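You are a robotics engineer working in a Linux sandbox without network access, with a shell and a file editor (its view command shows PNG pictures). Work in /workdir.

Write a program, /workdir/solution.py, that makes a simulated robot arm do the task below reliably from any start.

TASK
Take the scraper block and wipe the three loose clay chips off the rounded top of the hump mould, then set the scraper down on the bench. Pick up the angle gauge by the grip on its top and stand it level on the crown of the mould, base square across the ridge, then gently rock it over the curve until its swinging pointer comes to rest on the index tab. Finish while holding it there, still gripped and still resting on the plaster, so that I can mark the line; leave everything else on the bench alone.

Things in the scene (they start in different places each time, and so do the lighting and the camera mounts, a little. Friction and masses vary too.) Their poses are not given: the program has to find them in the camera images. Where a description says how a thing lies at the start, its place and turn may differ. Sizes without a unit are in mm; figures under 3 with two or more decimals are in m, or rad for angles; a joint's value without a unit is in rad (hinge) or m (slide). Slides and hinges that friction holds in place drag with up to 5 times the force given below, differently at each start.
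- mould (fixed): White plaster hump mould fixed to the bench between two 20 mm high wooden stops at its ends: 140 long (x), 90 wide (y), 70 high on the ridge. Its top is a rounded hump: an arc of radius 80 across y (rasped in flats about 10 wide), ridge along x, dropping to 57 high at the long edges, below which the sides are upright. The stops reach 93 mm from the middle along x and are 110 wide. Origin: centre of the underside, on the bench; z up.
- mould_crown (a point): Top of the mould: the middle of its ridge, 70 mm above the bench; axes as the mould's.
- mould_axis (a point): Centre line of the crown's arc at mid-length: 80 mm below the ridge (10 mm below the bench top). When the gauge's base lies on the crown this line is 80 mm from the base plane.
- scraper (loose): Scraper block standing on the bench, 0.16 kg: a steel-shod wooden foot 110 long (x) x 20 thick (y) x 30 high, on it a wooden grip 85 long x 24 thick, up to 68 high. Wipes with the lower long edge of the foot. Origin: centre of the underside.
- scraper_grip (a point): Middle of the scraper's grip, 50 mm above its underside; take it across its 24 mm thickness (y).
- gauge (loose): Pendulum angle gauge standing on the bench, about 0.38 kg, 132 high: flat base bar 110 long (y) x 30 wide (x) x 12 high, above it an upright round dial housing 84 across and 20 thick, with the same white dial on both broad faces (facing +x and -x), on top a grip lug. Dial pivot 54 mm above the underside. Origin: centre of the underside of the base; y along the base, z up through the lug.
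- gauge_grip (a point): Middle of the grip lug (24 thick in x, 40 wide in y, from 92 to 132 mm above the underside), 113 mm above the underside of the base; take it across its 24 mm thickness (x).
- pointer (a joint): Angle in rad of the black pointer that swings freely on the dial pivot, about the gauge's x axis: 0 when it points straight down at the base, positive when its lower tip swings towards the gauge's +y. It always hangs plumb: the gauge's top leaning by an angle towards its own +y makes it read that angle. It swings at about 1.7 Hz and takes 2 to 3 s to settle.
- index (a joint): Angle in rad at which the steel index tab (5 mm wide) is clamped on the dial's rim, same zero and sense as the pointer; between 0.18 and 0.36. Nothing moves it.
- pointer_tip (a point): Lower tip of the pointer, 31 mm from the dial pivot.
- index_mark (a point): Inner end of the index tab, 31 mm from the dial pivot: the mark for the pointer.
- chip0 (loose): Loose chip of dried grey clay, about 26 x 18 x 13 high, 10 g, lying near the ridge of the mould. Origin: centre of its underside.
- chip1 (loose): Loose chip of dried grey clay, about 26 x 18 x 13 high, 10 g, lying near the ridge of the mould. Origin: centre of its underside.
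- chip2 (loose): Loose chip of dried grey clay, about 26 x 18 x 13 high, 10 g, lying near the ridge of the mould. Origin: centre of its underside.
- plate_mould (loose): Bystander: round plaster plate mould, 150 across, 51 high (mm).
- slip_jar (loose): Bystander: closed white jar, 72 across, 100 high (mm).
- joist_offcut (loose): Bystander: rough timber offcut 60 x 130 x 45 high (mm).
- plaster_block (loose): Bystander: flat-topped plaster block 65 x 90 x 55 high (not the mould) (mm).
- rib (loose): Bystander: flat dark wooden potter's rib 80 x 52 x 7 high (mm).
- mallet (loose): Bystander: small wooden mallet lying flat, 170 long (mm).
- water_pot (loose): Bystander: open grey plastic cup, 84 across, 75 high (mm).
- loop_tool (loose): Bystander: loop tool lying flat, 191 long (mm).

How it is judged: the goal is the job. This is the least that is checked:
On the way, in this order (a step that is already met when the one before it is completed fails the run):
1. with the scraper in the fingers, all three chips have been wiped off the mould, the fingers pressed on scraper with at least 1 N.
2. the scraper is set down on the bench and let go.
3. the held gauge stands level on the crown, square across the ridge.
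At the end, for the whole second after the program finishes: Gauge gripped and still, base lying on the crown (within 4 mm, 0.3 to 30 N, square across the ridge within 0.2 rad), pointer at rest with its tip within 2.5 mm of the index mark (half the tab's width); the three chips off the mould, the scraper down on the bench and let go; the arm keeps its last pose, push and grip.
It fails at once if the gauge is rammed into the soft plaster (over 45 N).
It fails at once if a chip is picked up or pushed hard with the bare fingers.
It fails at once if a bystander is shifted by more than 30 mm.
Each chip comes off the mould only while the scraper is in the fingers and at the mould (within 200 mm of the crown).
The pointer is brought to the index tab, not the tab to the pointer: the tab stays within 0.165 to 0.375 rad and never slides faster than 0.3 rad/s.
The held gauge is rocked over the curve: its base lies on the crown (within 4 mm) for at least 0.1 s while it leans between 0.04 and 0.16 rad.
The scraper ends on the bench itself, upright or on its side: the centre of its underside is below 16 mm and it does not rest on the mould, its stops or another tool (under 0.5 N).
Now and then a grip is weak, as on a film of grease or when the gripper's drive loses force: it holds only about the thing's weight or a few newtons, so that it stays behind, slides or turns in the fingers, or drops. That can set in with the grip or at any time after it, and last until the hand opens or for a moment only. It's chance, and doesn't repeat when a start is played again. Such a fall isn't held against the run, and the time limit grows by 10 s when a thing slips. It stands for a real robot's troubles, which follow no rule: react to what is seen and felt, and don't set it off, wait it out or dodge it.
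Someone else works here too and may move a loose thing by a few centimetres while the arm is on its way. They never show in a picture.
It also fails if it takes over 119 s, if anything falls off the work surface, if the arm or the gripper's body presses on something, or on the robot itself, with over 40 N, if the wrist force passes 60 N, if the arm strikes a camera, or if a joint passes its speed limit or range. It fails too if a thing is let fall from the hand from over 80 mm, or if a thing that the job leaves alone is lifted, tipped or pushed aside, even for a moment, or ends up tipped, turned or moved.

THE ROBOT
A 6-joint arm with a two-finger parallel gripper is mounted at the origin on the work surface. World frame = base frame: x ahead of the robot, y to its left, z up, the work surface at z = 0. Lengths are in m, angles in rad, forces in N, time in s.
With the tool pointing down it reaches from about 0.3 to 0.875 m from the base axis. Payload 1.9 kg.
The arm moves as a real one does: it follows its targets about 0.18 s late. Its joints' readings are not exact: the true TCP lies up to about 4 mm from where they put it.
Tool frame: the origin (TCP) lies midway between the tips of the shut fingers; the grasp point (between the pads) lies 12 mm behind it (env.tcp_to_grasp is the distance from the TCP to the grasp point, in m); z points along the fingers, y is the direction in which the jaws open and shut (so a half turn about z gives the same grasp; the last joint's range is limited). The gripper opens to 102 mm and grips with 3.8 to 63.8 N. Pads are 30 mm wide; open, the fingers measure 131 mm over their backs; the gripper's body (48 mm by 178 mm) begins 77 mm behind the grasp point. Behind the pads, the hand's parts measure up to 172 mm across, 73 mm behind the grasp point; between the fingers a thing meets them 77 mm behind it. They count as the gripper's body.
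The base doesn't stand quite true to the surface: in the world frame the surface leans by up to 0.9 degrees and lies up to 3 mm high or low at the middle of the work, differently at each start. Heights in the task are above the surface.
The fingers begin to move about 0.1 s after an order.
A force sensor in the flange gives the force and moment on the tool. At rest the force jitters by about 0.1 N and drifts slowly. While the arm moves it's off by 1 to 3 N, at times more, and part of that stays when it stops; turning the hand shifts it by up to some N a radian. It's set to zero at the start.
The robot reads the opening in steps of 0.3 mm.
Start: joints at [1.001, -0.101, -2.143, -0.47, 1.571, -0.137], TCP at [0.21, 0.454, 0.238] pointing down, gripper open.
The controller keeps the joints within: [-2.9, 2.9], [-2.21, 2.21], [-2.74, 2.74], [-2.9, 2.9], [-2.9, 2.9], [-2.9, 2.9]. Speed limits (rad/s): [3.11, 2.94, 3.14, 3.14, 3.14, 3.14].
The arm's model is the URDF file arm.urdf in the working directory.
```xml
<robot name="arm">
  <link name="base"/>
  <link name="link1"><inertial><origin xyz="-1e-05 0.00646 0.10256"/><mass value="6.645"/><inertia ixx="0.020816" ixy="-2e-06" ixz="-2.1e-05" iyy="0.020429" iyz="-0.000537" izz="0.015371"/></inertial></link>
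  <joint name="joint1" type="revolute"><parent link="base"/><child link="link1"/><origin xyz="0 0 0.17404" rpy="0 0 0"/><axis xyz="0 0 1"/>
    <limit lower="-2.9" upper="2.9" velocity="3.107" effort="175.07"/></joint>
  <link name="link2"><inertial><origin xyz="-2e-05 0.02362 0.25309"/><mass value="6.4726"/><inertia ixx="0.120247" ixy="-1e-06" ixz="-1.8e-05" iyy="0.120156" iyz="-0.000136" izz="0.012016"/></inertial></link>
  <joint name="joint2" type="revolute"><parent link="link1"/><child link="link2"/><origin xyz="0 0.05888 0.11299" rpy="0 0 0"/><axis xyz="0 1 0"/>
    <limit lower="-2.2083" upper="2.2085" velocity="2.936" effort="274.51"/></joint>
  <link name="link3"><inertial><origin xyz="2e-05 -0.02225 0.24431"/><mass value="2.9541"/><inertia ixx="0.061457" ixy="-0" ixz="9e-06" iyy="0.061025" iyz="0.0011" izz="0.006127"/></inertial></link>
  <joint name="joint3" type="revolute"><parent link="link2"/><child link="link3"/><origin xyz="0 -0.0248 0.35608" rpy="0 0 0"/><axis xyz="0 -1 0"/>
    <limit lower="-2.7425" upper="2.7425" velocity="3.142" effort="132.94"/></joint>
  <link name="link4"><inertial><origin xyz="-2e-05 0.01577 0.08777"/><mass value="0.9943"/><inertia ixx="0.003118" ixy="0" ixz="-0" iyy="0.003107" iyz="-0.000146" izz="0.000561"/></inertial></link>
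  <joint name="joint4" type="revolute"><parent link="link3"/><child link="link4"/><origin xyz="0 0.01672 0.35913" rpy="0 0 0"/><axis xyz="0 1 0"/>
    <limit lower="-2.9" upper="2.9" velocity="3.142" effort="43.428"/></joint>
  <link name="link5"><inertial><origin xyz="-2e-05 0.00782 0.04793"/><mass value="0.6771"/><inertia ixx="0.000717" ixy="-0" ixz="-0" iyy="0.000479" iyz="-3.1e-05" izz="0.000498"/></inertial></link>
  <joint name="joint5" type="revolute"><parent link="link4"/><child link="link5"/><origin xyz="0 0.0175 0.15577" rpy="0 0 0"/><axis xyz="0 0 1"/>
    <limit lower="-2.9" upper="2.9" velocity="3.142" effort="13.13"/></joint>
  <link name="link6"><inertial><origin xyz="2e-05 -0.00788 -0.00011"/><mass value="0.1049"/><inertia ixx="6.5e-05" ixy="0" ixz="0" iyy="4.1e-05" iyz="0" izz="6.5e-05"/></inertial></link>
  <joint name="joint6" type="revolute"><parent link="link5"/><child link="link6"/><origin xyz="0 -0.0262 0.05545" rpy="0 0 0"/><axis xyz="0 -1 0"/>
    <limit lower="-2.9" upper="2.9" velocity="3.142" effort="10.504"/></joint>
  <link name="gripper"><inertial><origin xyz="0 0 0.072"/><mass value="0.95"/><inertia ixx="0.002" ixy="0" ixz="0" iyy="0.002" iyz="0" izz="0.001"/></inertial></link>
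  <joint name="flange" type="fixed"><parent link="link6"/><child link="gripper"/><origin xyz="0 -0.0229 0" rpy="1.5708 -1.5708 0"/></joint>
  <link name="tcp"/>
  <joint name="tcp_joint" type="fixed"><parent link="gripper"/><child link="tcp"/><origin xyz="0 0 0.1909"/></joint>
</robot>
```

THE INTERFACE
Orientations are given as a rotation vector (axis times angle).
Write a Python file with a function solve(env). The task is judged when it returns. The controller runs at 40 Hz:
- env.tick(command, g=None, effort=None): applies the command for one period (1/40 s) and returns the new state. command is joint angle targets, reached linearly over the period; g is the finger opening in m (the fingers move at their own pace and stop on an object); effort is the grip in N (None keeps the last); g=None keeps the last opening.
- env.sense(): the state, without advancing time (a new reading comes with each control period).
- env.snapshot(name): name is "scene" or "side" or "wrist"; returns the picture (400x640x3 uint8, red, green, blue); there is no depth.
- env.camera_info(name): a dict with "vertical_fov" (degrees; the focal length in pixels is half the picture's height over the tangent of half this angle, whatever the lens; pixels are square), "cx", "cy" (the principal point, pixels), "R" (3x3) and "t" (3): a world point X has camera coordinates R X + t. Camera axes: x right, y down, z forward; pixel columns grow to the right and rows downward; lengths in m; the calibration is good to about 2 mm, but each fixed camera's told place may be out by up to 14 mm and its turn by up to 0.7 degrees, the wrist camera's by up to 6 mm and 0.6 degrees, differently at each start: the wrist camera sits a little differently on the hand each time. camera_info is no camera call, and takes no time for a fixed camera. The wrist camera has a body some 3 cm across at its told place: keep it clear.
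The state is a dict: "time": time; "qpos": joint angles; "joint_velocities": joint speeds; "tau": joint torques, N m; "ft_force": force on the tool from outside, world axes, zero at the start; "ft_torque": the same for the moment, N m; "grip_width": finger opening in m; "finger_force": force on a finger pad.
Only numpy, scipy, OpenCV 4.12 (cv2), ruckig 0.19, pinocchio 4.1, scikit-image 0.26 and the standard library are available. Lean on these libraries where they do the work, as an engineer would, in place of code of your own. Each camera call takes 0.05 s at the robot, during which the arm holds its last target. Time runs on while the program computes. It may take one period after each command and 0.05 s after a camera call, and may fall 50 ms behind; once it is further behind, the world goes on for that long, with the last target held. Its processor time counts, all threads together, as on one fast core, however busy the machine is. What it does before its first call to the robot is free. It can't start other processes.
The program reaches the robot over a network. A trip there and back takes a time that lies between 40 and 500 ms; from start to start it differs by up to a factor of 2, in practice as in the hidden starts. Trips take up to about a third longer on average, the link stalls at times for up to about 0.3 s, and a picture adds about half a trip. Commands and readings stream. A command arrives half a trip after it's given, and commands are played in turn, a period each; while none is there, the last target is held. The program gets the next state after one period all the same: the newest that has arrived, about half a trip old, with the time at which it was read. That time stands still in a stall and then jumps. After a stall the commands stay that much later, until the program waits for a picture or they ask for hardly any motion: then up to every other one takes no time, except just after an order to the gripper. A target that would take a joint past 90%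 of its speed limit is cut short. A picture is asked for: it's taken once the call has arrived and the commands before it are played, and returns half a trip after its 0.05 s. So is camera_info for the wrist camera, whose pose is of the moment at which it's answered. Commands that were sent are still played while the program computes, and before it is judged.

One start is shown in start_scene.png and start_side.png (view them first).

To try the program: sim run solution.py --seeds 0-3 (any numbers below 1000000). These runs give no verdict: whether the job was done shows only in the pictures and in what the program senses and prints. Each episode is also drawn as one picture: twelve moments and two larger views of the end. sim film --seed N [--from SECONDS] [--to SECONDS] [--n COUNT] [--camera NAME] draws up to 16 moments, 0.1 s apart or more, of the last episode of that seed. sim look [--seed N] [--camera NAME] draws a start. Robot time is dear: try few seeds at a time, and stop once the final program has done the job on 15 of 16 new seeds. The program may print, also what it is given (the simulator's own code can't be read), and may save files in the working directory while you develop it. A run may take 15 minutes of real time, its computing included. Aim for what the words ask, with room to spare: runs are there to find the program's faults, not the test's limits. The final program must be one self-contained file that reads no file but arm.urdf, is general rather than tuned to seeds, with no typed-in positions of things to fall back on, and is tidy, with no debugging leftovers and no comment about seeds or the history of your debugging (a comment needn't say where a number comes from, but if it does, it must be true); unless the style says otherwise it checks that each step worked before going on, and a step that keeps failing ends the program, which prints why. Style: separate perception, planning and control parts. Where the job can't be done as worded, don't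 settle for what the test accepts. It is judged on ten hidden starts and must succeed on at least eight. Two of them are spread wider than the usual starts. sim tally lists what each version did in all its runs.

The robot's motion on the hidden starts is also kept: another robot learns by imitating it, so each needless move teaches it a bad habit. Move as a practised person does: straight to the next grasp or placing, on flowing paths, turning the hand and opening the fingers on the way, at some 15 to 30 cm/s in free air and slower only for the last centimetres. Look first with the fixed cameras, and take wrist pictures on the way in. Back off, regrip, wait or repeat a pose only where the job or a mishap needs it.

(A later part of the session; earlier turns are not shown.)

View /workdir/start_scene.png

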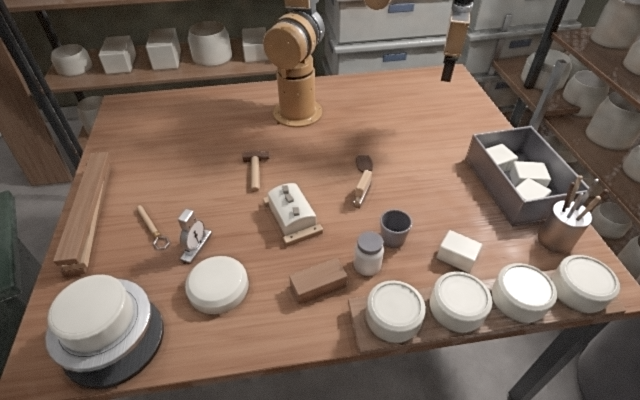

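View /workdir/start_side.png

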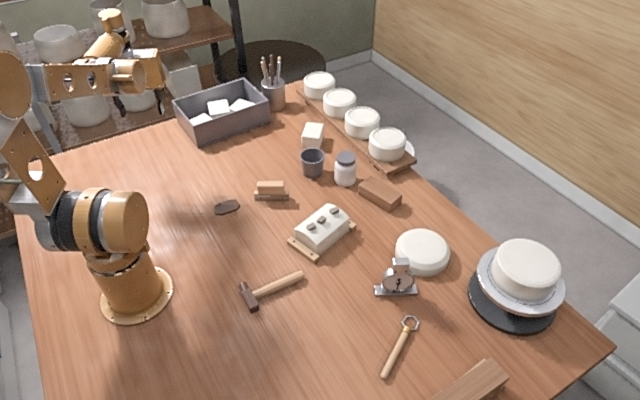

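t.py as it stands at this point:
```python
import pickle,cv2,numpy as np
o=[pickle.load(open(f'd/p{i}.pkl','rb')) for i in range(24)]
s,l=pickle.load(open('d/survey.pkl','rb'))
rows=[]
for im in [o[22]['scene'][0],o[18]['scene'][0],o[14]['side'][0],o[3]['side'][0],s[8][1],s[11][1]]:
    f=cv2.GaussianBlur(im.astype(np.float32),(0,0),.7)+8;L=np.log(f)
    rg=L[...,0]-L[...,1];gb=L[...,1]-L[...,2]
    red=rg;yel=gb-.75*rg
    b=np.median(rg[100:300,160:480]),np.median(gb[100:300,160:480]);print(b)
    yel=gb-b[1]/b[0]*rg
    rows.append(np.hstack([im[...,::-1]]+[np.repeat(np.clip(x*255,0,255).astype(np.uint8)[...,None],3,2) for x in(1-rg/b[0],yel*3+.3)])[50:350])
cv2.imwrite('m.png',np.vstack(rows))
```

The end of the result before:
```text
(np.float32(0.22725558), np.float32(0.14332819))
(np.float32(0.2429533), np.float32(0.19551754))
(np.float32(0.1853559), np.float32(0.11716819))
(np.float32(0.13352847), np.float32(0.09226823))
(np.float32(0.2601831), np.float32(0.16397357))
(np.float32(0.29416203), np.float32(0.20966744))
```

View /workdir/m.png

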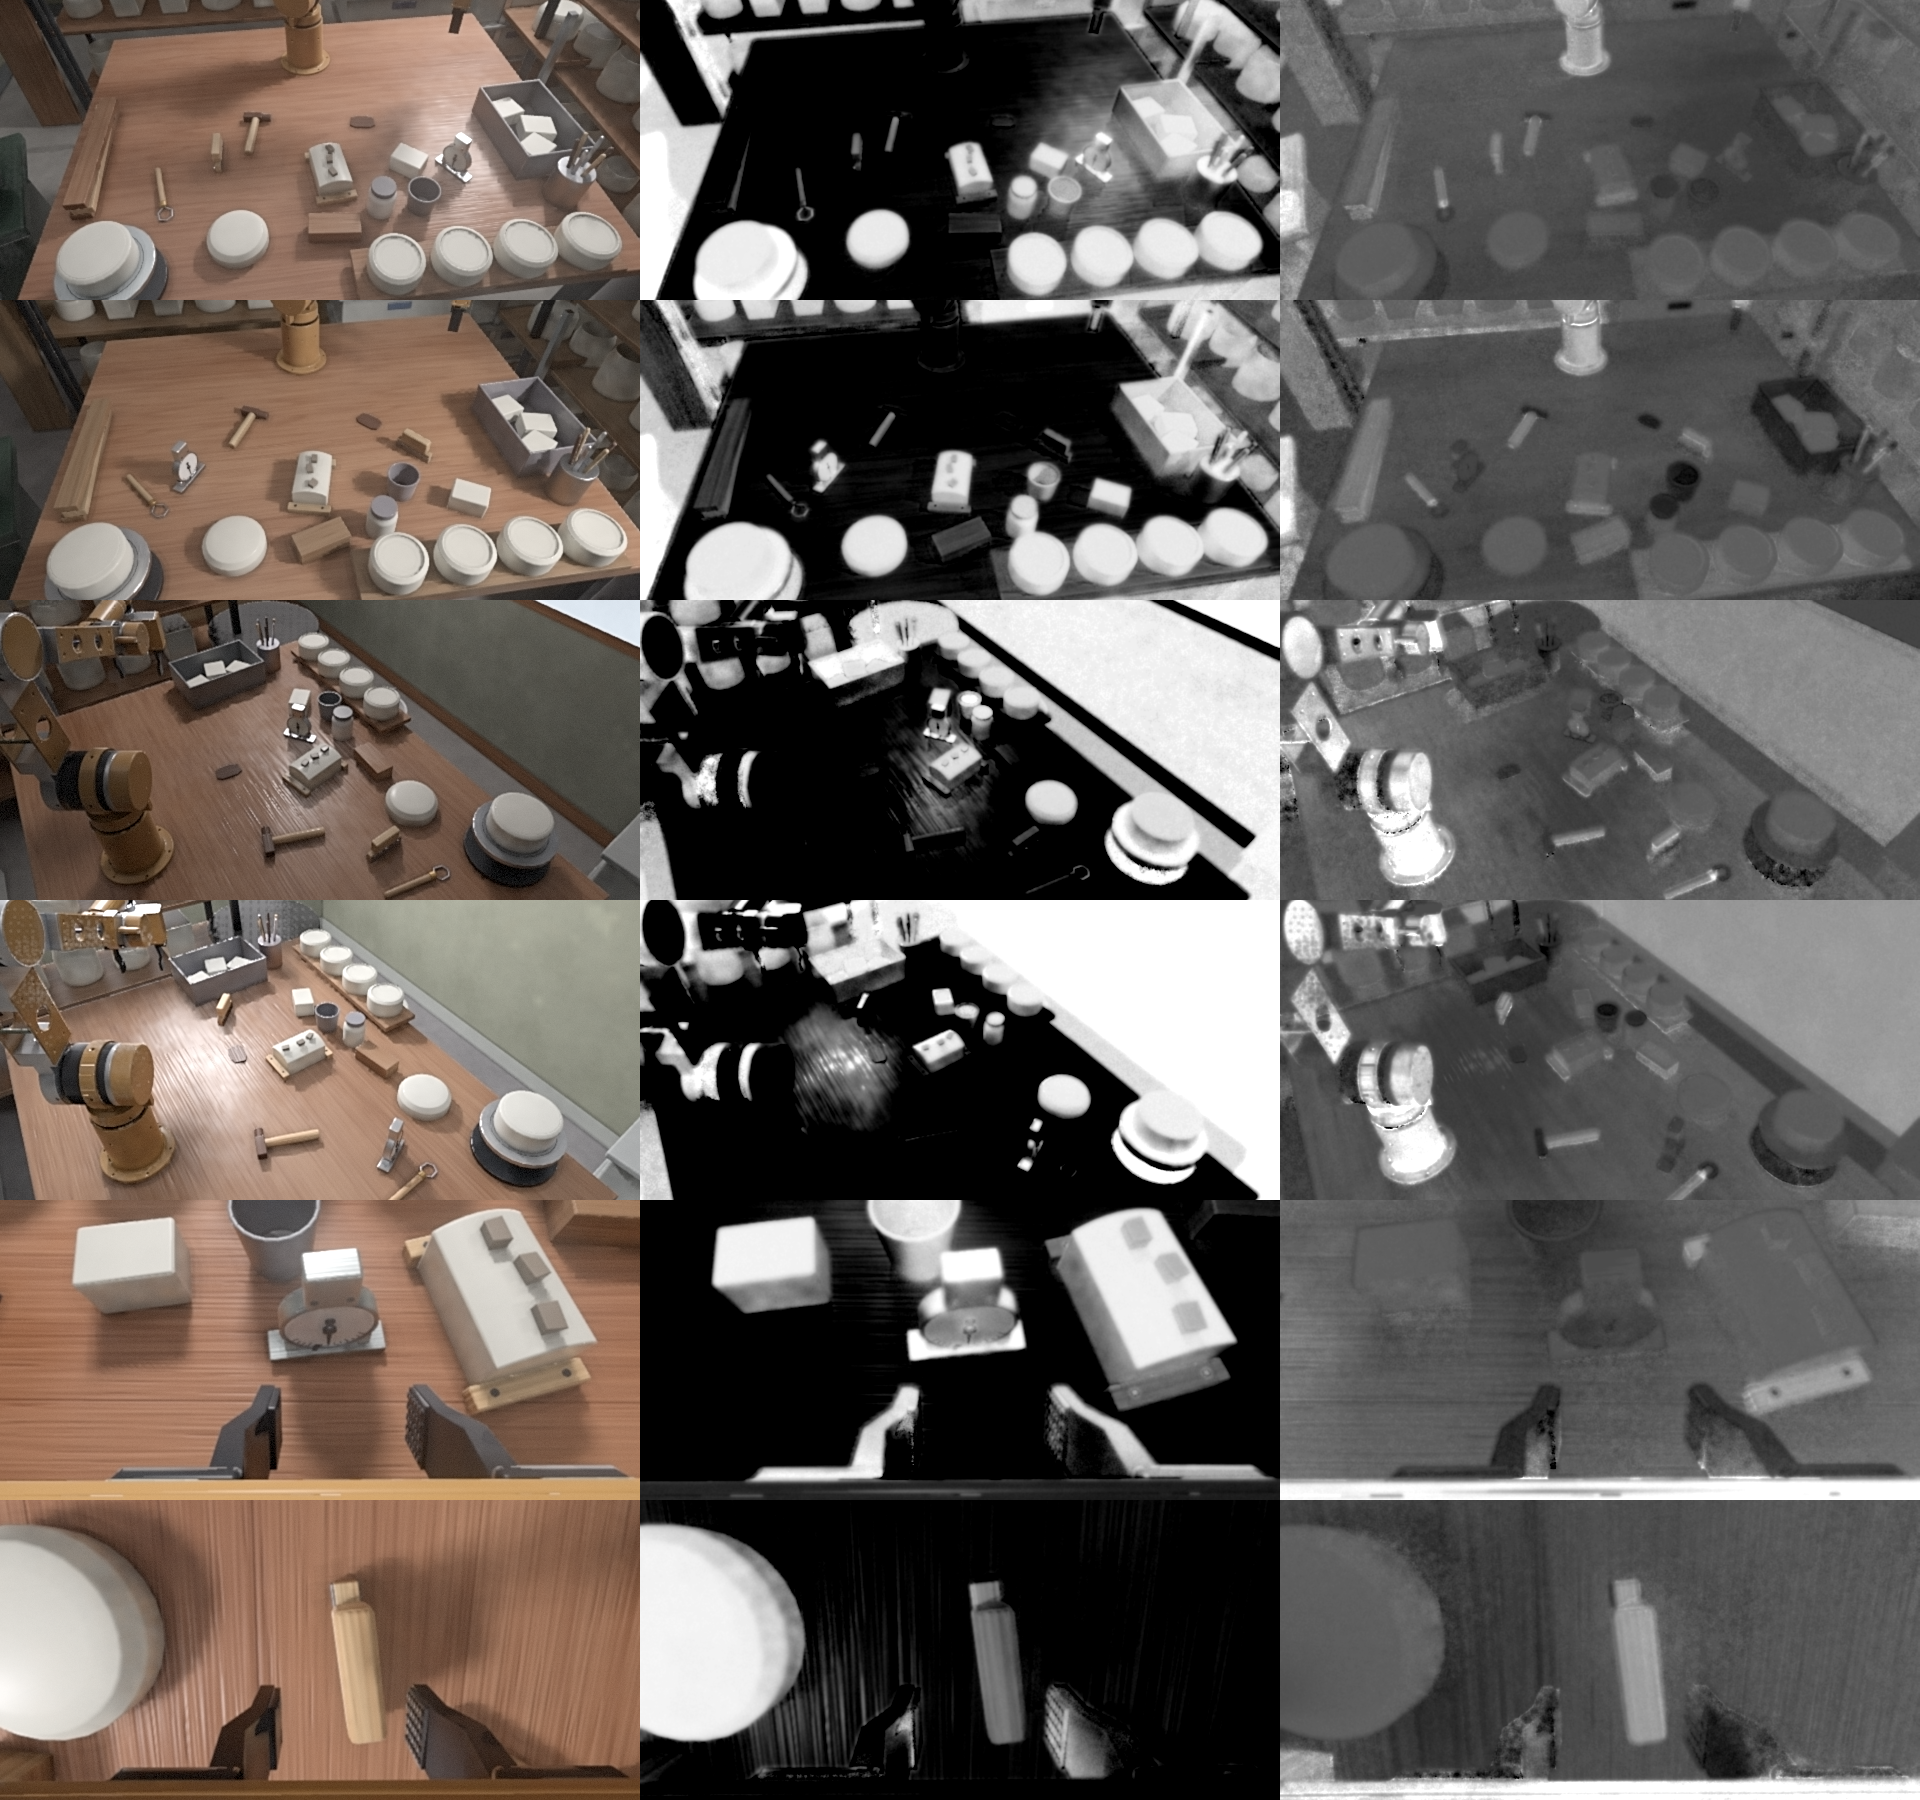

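```bash
cd /workdir; mkdir -p src; cat > src/0head.py <<'E'
"""Wipe the clay chips off the hump mould, then rock the angle gauge to its index tab.

The parts, in order:
  geometry    poses and the shapes of the things
  perception  finds those shapes in the pictures; reads the chips and the dial
  planning    kinematics, grasps, paths and their timing
  control     streams paths to the arm; guarded and force-controlled moves
  task        the steps of the job, each with its check and recovery
"""
import os
from collections import deque, namedtuple

import cv2
import numpy as np
import pinocchio as pin
from scipy import ndimage
from scipy.interpolate import CubicSpline
from scipy.spatial import ConvexHull
from scipy.spatial.transform import Rotation

cv2.setNumThreads(1)


class Failure(Exception):
    """A step that keeps failing, or that cannot be done safely."""


E
cat > src/1geom.py <<'E'
# ============================================================================
# Geometry
# ============================================================================
MM = 1e-3
UP = np.array([0.0, 0.0, 1.0])
CROWN_RADIUS = 80 * MM
CROWN_HEIGHT = 70 * MM
PIVOT_HEIGHT = 54 * MM
GRIP_THICKNESS = 24 * MM


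def shift(x=0.0, y=0.0, z=0.0):
    T = np.eye(4)
    T[:3, 3] = x, y, z
    return T


def turn(axis, angle):
    T = np.eye(4)
    T[:3, :3] = cv2.Rodrigues(np.eye(3)["xyz".index(axis)] * angle)[0]
    return T


def twist(v):
    """Pose from a translation and a rotation vector."""
    T = shift(*v[:3])
    T[:3, :3] = cv2.Rodrigues(np.array(v[3:], float))[0]
    return T


def standing(x, y, z, yaw):
    return shift(x, y, z) @ turn("z", yaw)


def raised(T, height):
    return shift(z=height) @ T


def inverse(T):
    return np.linalg.inv(T)


def apply(T, points):
    return np.asarray(points) @ T[:3, :3].T + T[:3, 3]


def heading(T):
    return np.arctan2(T[1, 0], T[0, 0])


def wrap(angle, period=2 * np.pi):
    return (angle + period / 2) % period - period / 2


def unit(v):
    return v / np.maximum(np.linalg.norm(v, axis=-1, keepdims=True), 1e-12)


def dot(a, b):
    return np.sum(a * b, axis=-1)


def box(x, y, z):
    """Corners of a box, given its three ranges in mm."""
    return np.array([(a, b, c) for a in x for b in y for c in z]) * MM


def prism(x, outline):
    """Corners of a (y, z) outline drawn out over a range of x, in mm."""
    return np.array([(a, b, c) for a in x for b, c in outline]) * MM


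def circle(radius, count=24):
    angles = np.arange(count) * 2 * np.pi / count
    return radius * np.c_[np.cos(angles), np.sin(angles)]


def cylinder(radius, z):
    return np.array([(a, b, c) for a, b in circle(radius, 16) for c in z]) * MM


def lattice(x, y, z):
    """Points on a grid; each argument is a value or (first, last, count), in mm."""
    axes = [np.linspace(*a) if isinstance(a, tuple) else [a] for a in (x, y, z)]
    return np.stack(np.meshgrid(*axes), -1).reshape(-1, 3) * MM


Edges = namedtuple("Edges", "points tangents outward outline")
GREY, PALE = 0, 1


class Shape:
    """A thing as convex parts with rounded edges, with what it shows to a camera.

    parts: (corners, edge radius) each; patches: (colour cue, surface points) each;
    rings: closed lines drawn on its surface; period: the turn about z that looks the same.
    """

    def __init__(self, parts, patches, rings=(), period=np.pi, spacing=4 * MM):
        self.patches, self.period = patches, period
        self.hulls, rows = [], []
        for corners, radius in parts:
            hull = ConvexHull(corners)
            self.hulls.append(np.unique(hull.equations.round(7), axis=0))
            for face, neighbours in enumerate(hull.neighbors):
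                for other in neighbours[neighbours > face]:
                    n1, n2 = hull.equations[[face, other], :3]
                    if n1 @ n2 < 0.9999:
                        a, b = corners[np.intersect1d(*hull.simplices[[face, other]])]
                        rows += self._sample(a, b, n1, n2, radius, spacing)
        for ring, normal in rings:
            for a, b in zip(ring, np.roll(ring, 1, axis=0)):
                rows += self._sample(a, b, normal, normal, 0.0, spacing)
        self.core, self.tangent, self.n1, self.n2, self.radius = map(np.array, zip(*rows))
        bend = dot(self.n1, self.n2)
        self.drawn = ((bend < 0.7) & (self.radius < 3 * MM)) | (bend > 0.9999)
        self.corners = np.vstack([corners for corners, _ in parts])

    @staticmethod
    def _sample(a, b, n1, n2, radius, spacing):
        length = np.linalg.norm(b - a)
        tangent = (b - a) / length
        if length > 4 * radius:
            a, b = a + radius * tangent, b - radius * tangent
        count = max(1, round(length / spacing))
        inset = radius * (n1 + n2) / (1 + n1 @ n2)
        return [(a + (b - a) * (k + 0.5) / count - inset, tangent, n1, n2, radius)
                for k in range(count)]

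    def hides(self, points, eye, reach=1.0):
        """Which rays from the eye meet the shape within `reach` times the way to their point."""
        hit = np.zeros(len(points), bool)
        for planes in self.hulls:
            height = planes[:, :3] @ eye + planes[:, 3] + 0.3 * MM
            rate = (points - eye) @ planes[:, :3].T
            t = -height / np.where(np.abs(rate) < 1e-12, 1e-12, rate)
            enter = np.where(rate < 0, t, 0.0).max(axis=1)
            leave = np.where(rate >= 0, t, reach).min(axis=1)
            hit |= enter < np.minimum(leave, reach)
        return hit

    def edges(self, eye):
        """The edges seen from `eye`; `outline` marks those against the background."""
        view = unit(eye - self.core)
        front1, front2 = dot(self.n1, view) > 0, dot(self.n2, view) > 0
        rim = front1 != front2
        keep = rim | (front1 & self.drawn)
        middle = unit(self.n1 + self.n2)
        outward = unit(np.cross(self.tangent, view))
        outward *= np.where(dot(outward, middle) < 0, -1, 1)[:, None]
        points = self.core + self.radius[:, None] * np.where(rim[:, None], outward, middle)
        sharp = self.core + self.radius[:, None] * middle * np.sqrt(2)
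        keep &= np.abs(dot(self.tangent, view)) < 0.95
        keep[keep] = ~self.hides(np.where(rim[:, None], sharp, points + MM * middle)[keep], eye)
        points, outward = points[keep], outward[keep]
        outline = rim[keep] & ~self.hides(points + 4 * MM * outward, eye, reach=9.0)
        return Edges(points, self.tangent[keep], outward, outline)


def mould_shape():
    arc = [(80 * np.sin(a), 80 * np.cos(a) - 10) for a in np.linspace(-0.5974, 0.5974, 11)]
    top = np.array([(x, y, z) for x in np.linspace(-62, 62, 7) for y, z in arc[1:-1:2]]) * MM
    stops = np.vstack([lattice(x, (-48, 48, 7), 20) for x in (-84, 84)])
    return Shape([(prism((-70, 70), arc + [(-45, 0), (45, 0)]), 0.0),
                  (box((70, 93), (-55, 55), (0, 20)), MM),
                  (box((-93, -70), (-55, 55), (0, 20)), MM)],
                 [(GREY, top), (PALE, stops)], spacing=5 * MM)


def scraper_shape():
    wood = np.vstack([lattice((-38, 38, 9), (-6, 6, 2), 68),
                      lattice((-38, 38, 6), (-12, 12, 2), (42, 58, 2)),
                      lattice((-50, 50, 2), (-5, 5, 2), 30)])
    return Shape([(box((-55, 55), (-10, 10), (0, 30)), MM),
                  (box((-42.5, 42.5), (-12, 12), (30, 68)), 4 * MM)], [(PALE, wood)])


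def gauge_shape():
    metal = np.vstack([lattice((-7, 7, 3), (-15, 15, 4), 132)]
                      + [lattice((-9, 9, 3), (y - 3, y + 3, 2), 12) for y in (-48, 48)])
    dial = circle(37.5) + (0, 54)
    return Shape([(box((-15, 15), (-55, 55), (0, 12)), 0.5 * MM),
                  (prism((-10, 10), circle(42) + (0, 54)), 0.0),
                  (box((-12, 12), (-20, 20), (92, 132)), 1.5 * MM)], [(GREY, metal)],
                 rings=[(prism([side * 10.5], dial), np.array([side, 0.0, 0.0])) for side in (-1, 1)])


def round_shape(radius, height):
    top = np.c_[circle(0.8 * radius, 12), np.full(12, height)] * MM
    return Shape([(cylinder(radius, (0, height)), 0.0)], [(GREY, top)], period=0.0, spacing=8 * MM)


MOULD, SCRAPER, GAUGE = mould_shape(), scraper_shape(), gauge_shape()
JAR, POT = round_shape(35, 100), round_shape(41, 75)


E
cat > src/2perc.py <<'E'
# ============================================================================
# Perception
# ============================================================================
def sample(image, pixels):
    """Bilinear lookup at an (n, m, 2) array of pixels; zero outside the picture."""
    return cv2.remap(image, np.ascontiguousarray(pixels, np.float32), None, cv2.INTER_LINEAR)


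class View:
    """A picture with its camera pose, and the edge and colour cues drawn from it."""

    def __init__(self, picture, lens, pose, blocked=None):
        self.picture, self.pose = picture, pose
        self.focal = picture.shape[0] / 2 / np.tan(np.radians(lens["vertical_fov"]) / 2)
        self.centre = np.array([lens["cx"], lens["cy"]])
        self.free = np.ones(picture.shape[:2], np.float32)
        if blocked is not None:
            self.free[blocked] = 0.0

        rgb = cv2.GaussianBlur(picture.astype(np.float32), (0, 0), 0.7)
        self.light = rgb @ np.float32([0.3, 0.5, 0.2])
        log = cv2.log(rgb + 8)
        red, yellow = log[..., 0] - log[..., 1], log[..., 1] - log[..., 2]
        wood = (red > 0.1) & (yellow < 1.1 * red) & (self.free > 0)
        wood = wood[::4, ::4] if wood.mean() > 0.02 else np.ones_like(wood[::4, ::4])
        bench_red = max(np.median(red[::4, ::4][wood]), 0.1)
        pale = yellow - red * np.median(yellow[::4, ::4][wood]) / bench_red
        self.colours = [np.clip(1.15 - 1.3 * red / bench_red, 0, 1), np.clip(pale / 0.07, 0, 1)]

        # Brightness and two hues: a shadow's edge shows in the first only.
        level = float(np.median(self.light[::4, ::4][wood]))
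        self.tones = cv2.merge([self.light / (level + 8), 3 * red, 5 * pale])
        gx, gy = (cv2.Sobel(self.tones, cv2.CV_32F, *d, scale=1 / 8) for d in ((1, 0), (0, 1)))
        xx, yy, xy = (cv2.transform(a * b, np.ones((1, 3))) for a, b in ((gx, gx), (gy, gy), (gx, gy)))
        norm = self.free / (xx + yy + 0.045 ** 2)
        self.grain = cv2.merge([(xx - yy) * norm, 2 * xy * norm])
        self._blurred = {}

    def cues(self, blur):
        """Edge direction (as cosine and sine of twice its angle) and the colour maps."""
        if blur not in self._blurred:
            grain = cv2.GaussianBlur(self.grain, (0, 0), blur) * np.sqrt(1 + (blur / 1.5) ** 2)
            colours = [cv2.GaussianBlur(c * self.free, (0, 0), blur / 2) for c in self.colours]
            self._blurred[blur] = grain.astype(np.float32), colours
        return self._blurred[blur]

    def project(self, points):
        local = (points - self.pose[:3, 3]) @ self.pose[:3, :3]
        return self.centre + self.focal * local[..., :2] / np.maximum(local[..., 2:], 0.01)

    def eye(self, pose):
        """The camera's place in the frame of a thing."""
        return (self.pose[:3, 3] - pose[:3, 3]) @ pose[:3, :3]

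    def normals(self, pose, edges):
        """Pixels of the edges of a thing at `pose`, and their outward normals there."""
        at = self.project(apply(pose, edges.points))
        along = unit(self.project(apply(pose, edges.points + MM * edges.tangents)) - at)
        normal = along[:, ::-1] * (1, -1)
        out = self.project(apply(pose, edges.points + MM * edges.outward)) - at
        return at, normal * np.where(dot(out, normal) < 0, -1, 1)[:, None]

    def sees(self, pixels):
        return sample(self.free, pixels[None])[0] > 0.99


def match(view, shape, pose, offsets, blur, limit=70):
    """How well the shape matches the view at `pose` moved by each of the offsets."""
    eye = view.eye(pose)
    edges = shape.edges(eye)
    edges = Edges(*(a[::len(edges.points) // limit + 1] for a in edges))
    grain, colours = view.cues(blur)
    rotation = view.pose[:3, :3].astype(np.float32)
    moves = offsets.astype(np.float32) @ rotation

    def pixels(points):
        local = ((apply(pose, points) - view.pose[:3, 3]) @ rotation).astype(np.float32)
        scale = np.float32(view.focal) / np.maximum(local[:, 2:] + moves[:, 2], np.float32(0.01))
        return cv2.merge([(local[:, k:k + 1] + moves[:, k]) * scale + np.float32(view.centre[k])
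                          for k in (0, 1)])

    nx, ny = view.normals(pose, edges)[1].T.astype(np.float32)
    found = sample(grain, pixels(edges.points))
    score = ((nx * nx - ny * ny) @ found[..., 0] + 2 * nx * ny @ found[..., 1]) / len(nx)
    gap = 3 * MM + 2 * blur * np.linalg.norm(eye) / view.focal
    around = (edges.points + gap * edges.outward)[edges.outline]
    for cue, points in shape.patches:
        points = points[~shape.hides(points, eye)]
        if len(points) and len(around):
            inside = sample(colours[cue], pixels(points)).mean(axis=0)
            outside = sample(colours[cue], pixels(around)).mean(axis=0)
            score = score + 0.6 * (inside - outside) / len(shape.patches)
    return score


def grid(reach, step):
    """Offsets in the bench plane out to `reach`, as an (n, n, 3) array."""
    axis = np.arange(-round(reach / step), round(reach / step) + 1) * step
    x, y = np.meshgrid(axis, axis, indexing="ij")
    return np.stack([x, y, 0 * x], -1)


def search(views, shape, pose, reach, step, turns, slack=0):
    """Score each place and turn near `pose`; the views may disagree by `slack` steps."""
    offsets = grid(reach, step)
    scores = np.zeros((len(turns),) + offsets.shape[:2])
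    for view in views:
        pixel = np.linalg.norm(view.eye(pose)) / view.focal
        blur = max(0.75, round(2 * step / pixel) / 4)
        for k, angle in enumerate(turns):
            turned = shift(*pose[:3, 3]) @ turn("z", angle) @ shift(*-pose[:3, 3]) @ pose
            score = match(view, shape, turned, offsets.reshape(-1, 3), blur).reshape(scores.shape[1:])
            scores[k] += ndimage.maximum_filter(score, 2 * slack + 1) * 0.7 + score * 0.3
    return scores / len(views), offsets


def peaks(scores, offsets, pose, turns, count, apart):
    """The best (score, pose) pairs of a search that lie `apart` cells from each other."""
    best = scores.max(axis=0)
    cells = np.argwhere(best == ndimage.maximum_filter(best, 2 * apart + 1))
    cells = sorted(map(tuple, cells), key=lambda cell: -best[cell])[:count]
    return [(best[i, j], shift(*pose[:3, 3] + offsets[i, j]) @ turn("z", turns[scores[:, i, j].argmax()])
             @ shift(*-pose[:3, 3]) @ pose) for i, j in cells]


def best_near(views, shape, pose, reach, step, turns, slack=0):
    scores, offsets = search(views, shape, pose, reach, step, turns, slack)
    return peaks(scores, offsets, pose, turns, 1, 1)[0]


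def all_turns(shape, count):
    return np.arange(count) * shape.period / count if shape.period else np.zeros(1)


def find_on_bench(views, shape, taken=(), slack=1):
    """Look for a standing thing all over the arm's reach; returns (score, pose), best first."""
    turns, found = all_turns(shape, 12), []
    for x in (0.43, 0.70):
        for y in (-0.39, -0.13, 0.13, 0.39):
            tile = shift(x, y)
            scores, offsets = search(views, shape, tile, 0.14, 0.007, turns, slack)
            found += peaks(scores, offsets, tile, turns, 3, 4)
    found = [(score, pose) for score, pose in found if 0.28 < np.hypot(*pose[:2, 3]) < 0.9
             and all(np.linalg.norm(pose[:2, 3] - other[:2, 3]) > room for other, room in taken)]
    fine = np.linspace(-0.24, 0.24, 7) if shape.period else turns
    found = [best_near(views, shape, pose, 0.016, 0.002, fine, 2 * slack)
             for _, pose in sorted(found, key=lambda item: -item[0])[:5]]
    return sorted(found, key=lambda item: -item[0])


def survey(views):
    """Find the things in the fixed cameras' pictures, and line those cameras up on the mould."""
    score, mould = find_on_bench(views, MOULD, slack=2)[0]
    seen = [best_near([view], MOULD, mould, 0.036, 0.002, np.linspace(-0.12, 0.12, 7))[1] for view in views]
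    mould[:3, 3] = np.mean([pose[:3, 3] for pose in seen], axis=0)
    for view, pose in zip(views, seen):
        view.pose = shift(*mould[:3, 3] - pose[:3, 3]) @ view.pose
    found, taken = {MOULD: [(score, mould)]}, [(mould, 0.07)]
    for shape in (JAR, POT, GAUGE, SCRAPER):
        found[shape] = find_on_bench(views, shape, taken)
        taken.append((found[shape][0][1], 0.045))
    return found


E
cat > build.sh <<'E'
cat /workdir/src/*.py > /workdir/solution.py
E
cat > tl.py <<'E'
import os; os.environ['OMP_NUM_THREADS']='1';os.environ['OPENBLAS_NUM_THREADS']='1'
import pickle,time,sys
from solution import *
np.set_printoptions(precision=4,suppress=True,linewidth=170)
def campose(c):
    C=np.eye(4);C[:3,:3]=c['R'];C[:3,3]=c['t'];return inverse(C)
def draw(v,items,k=2):
    im=cv2.resize(v.picture[...,::-1],None,fx=k,fy=k,interpolation=cv2.INTER_CUBIC)
    for sh,T in items:
        e=sh.edges(v.eye(T))
        for p,o in zip(v.project(apply(T,e.points)),e.outline): cv2.circle(im,tuple(((p+.5)*k*16-8).astype(int)),12,(0,255,0) if o else (255,255,0),-1,cv2.LINE_AA,4)
    return im
def tile(ims,n,f='m.png'):
    ims=list(ims)+[ims[0]*0]*(-len(ims)%n)
    cv2.imwrite(f,np.vstack([np.hstack(ims[i:i+n]) for i in range(0,len(ims),n)]))
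def xyzy(T): return np.r_[T[:3,3]*1000,heading(T)].round(3)
E
cat > t1.py <<'E'
from tl import *
from multiprocessing import Pool
def f(i):
    o=pickle.load(open(f'd/p{i}.pkl','rb'));t=time.process_time()
    vs=[View(o[n][0],o[n][1],campose(o[n][1])) for n in('scene','side')]
    r=survey(vs);t=time.process_time()-t
    s=f'{i} {t:.2f}s '
    for sh in (MOULD,JAR,POT,GAUGE,SCRAPER):
        b=r[sh][0];nx=[x[0] for x in r[sh] if np.linalg.norm(x[1][:2,3]-b[1][:2,3])>.03]
        s+=f'| {b[0]:.2f}/{nx[0] if nx else 0:.2f} '+' '.join('%.2f'%x for x in(*b[1][:2,3],heading(b[1])))
    return s,draw(vs[0],[(k,v[0][1]) for k,v in r.items()],1.5)[180:470,180:750]
R=Pool(4).map(f,range(24))
for r in R:print(r[0])
tile([r[1] for r in R],4)
E
sh build.sh; python t1.py
```

View /workdir/m.png

```text
0 2.57s | 0.92/0.00 0.52 0.09 2.88| 1.01/0.71 0.73 0.11 0.00| 1.11/0.47 0.67 0.21 0.00| 0.98/0.41 0.37 -0.28 2.80| 0.59/0.51 0.46 0.41 2.44
1 2.44s | 1.11/0.00 0.64 0.03 0.26| 1.16/0.74 0.85 -0.06 0.00| 1.17/0.57 0.71 0.23 0.00| 0.96/0.49 0.61 0.18 0.08| 1.07/0.81 0.48 -0.27 1.73
2 2.46s | 1.09/0.00 0.60 -0.13 2.88| 1.18/0.86 0.71 0.14 0.00| 1.01/0.79 0.69 0.26 0.00| 0.83/0.47 0.59 0.32 0.00| 0.95/0.65 0.51 -0.24 -0.16
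3 2.49s | 1.06/0.00 0.54 0.07 0.08| 1.21/0.75 0.73 0.05 0.00| 1.09/0.76 0.69 0.16 0.00| 0.99/0.54 0.55 -0.36 2.01| 0.95/0.62 0.43 0.40 0.87
4 2.45s | 1.08/0.00 0.56 -0.10 2.88| 1.07/0.62 0.73 0.14 0.00| 0.89/0.54 0.65 0.21 0.00| 0.82/0.51 0.61 0.35 1.13| 0.93/0.56 0.62 -0.32 0.52
5 2.31s | 0.94/0.00 0.64 0.01 3.04| 1.12/0.83 0.72 0.12 0.00| 1.16/0.65 0.54 0.35 0.00| 1.04/0.57 0.55 -0.20 2.80| 0.96/0.72 0.58 0.21 1.93
6 2.54s | 0.84/0.00 0.56 0.08 -0.08| 1.18/0.78 0.76 0.07 0.00| 1.09/0.60 0.69 0.21 0.00| 0.98/0.42 0.51 -0.30 1.23| 0.55/0.43 0.61 0.37 1.73
7 2.49s | 1.16/0.00 0.49 0.15 2.96| 1.20/0.61 0.72 0.08 0.00| 1.07/0.63 0.55 0.35 0.00| 1.06/0.52 0.40 -0.22 2.44| 0.84/0.76 0.55 -0.49 0.34
8 2.27s | 0.89/0.00 0.47 -0.04 0.18| 1.09/0.67 0.77 0.06 0.00| 1.05/0.58 0.67 0.17 0.00| 0.88/0.41 0.54 0.32 0.00| 0.72/0.55 0.52 -0.37 2.44
9 2.33s | 0.93/0.00 0.66 0.01 0.18| 0.96/0.57 0.75 0.15 0.00| 0.86/0.62 0.63 0.23 0.00| 0.76/0.49 0.52 0.33 2.28| 0.65/0.35 0.47 -0.36 0.79
10 2.51s | 1.09/0.00 0.59 -0.09 2.96| 1.03/0.51 0.75 0.15 0.00| 0.77/0.66 0.65 0.21 0.00| 0.98/0.56 0.45 -0.25 1.49| 0.81/0.76 0.57 0.29 0.34
11 2.53s | 0.86/0.00 0.51 0.08 2.88| 1.03/0.68 0.76 0.11 0.00| 0.99/0.64 0.66 0.19 0.00| 1.03/0.59 0.44 -0.36 1.23| 0.70/0.53 0.55 0.38 0.34
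12 2.40s | 0.85/0.00 0.61 0.17 2.96| 1.16/0.65 0.62 0.06 0.00| 1.08/0.69 0.57 0.35 0.00| 1.01/0.62 0.44 -0.27 1.91| 0.67/0.57 0.47 0.42 1.91
13 2.43s | 1.02/0.00 0.60 0.03 -0.16| 1.08/0.72 0.75 0.12 0.00| 1.10/0.60 0.71 0.24 0.00| 0.93/0.57 0.47 0.15 2.09| 1.00/0.61 0.56 -0.35 1.91
14 2.44s | 0.89/0.00 0.55 0.00 0.18| 1.11/0.63 0.73 0.11 0.00| 0.91/0.63 0.74 0.23 0.00| 0.86/0.57 0.59 0.18 0.60| 0.97/0.47 0.56 -0.34 0.08
15 2.31s | 1.12/0.00 0.48 0.02 2.88| 1.23/0.72 0.73 0.10 0.00| 1.11/0.66 0.69 0.21 0.00| 0.97/0.57 0.50 -0.14 0.00| 0.89/0.73 0.41 0.31 0.87
16 2.38s | 1.16/0.00 0.47 0.09 -0.08| 1.21/0.78 0.76 0.10 0.00| 1.16/0.66 0.68 0.20 0.00| 0.93/0.53 0.51 0.30 0.44| 1.08/0.80 0.47 -0.37 1.23
17 2.59s | 1.06/0.00 0.62 -0.01 -0.08| 1.15/0.82 0.74 0.10 0.00| 1.19/0.75 0.67 0.23 0.00| 1.11/0.56 0.56 -0.27 1.31| 0.81/0.49 0.46 0.22 2.54
18 2.40s | 1.08/0.00 0.61 -0.02 2.88| 1.07/0.63 0.77 0.13 0.00| 0.91/0.62 0.66 0.21 0.00| 1.00/0.58 0.53 -0.36 1.05| 0.91/0.84 0.53 0.29 0.71
19 2.50s | 0.96/0.00 0.46 0.03 2.88| 1.17/0.78 0.73 0.06 0.00| 1.14/0.58 0.66 0.22 0.00| 0.96/0.54 0.59 -0.29 2.28| 0.68/0.56 0.55 0.39 1.75
20 2.39s | 1.23/0.00 0.52 -0.11 0.00| 1.21/0.59 0.73 0.11 0.00| 1.01/0.66 0.64 0.19 0.00| 0.91/0.57 0.55 0.22 2.80| 1.08/0.89 0.44 -0.29 0.68
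21 2.47s | 1.03/0.00 0.63 -0.08 2.88| 1.13/0.74 0.72 0.08 0.00| 1.11/0.56 0.66 0.19 0.00| 0.87/0.52 0.44 0.18 2.01| 0.74/0.45 0.54 -0.22 0.44
22 2.52s | 1.13/0.00 0.57 0.02 0.08| 0.96/0.43 0.69 0.13 0.00| 0.76/0.63 0.70 0.24 0.00| 0.75/0.58 0.59 0.37 2.17| 0.98/0.66 0.45 -0.30 0.00
23 2.51s | 1.12/0.00 0.65 -0.04 2.88| 1.15/0.71 0.71 0.12 0.00| 0.95/0.62 0.63 0.20 0.00| 1.00/0.58 0.43 -0.21 0.52| 0.86/0.54 0.56 0.29 1.41
```

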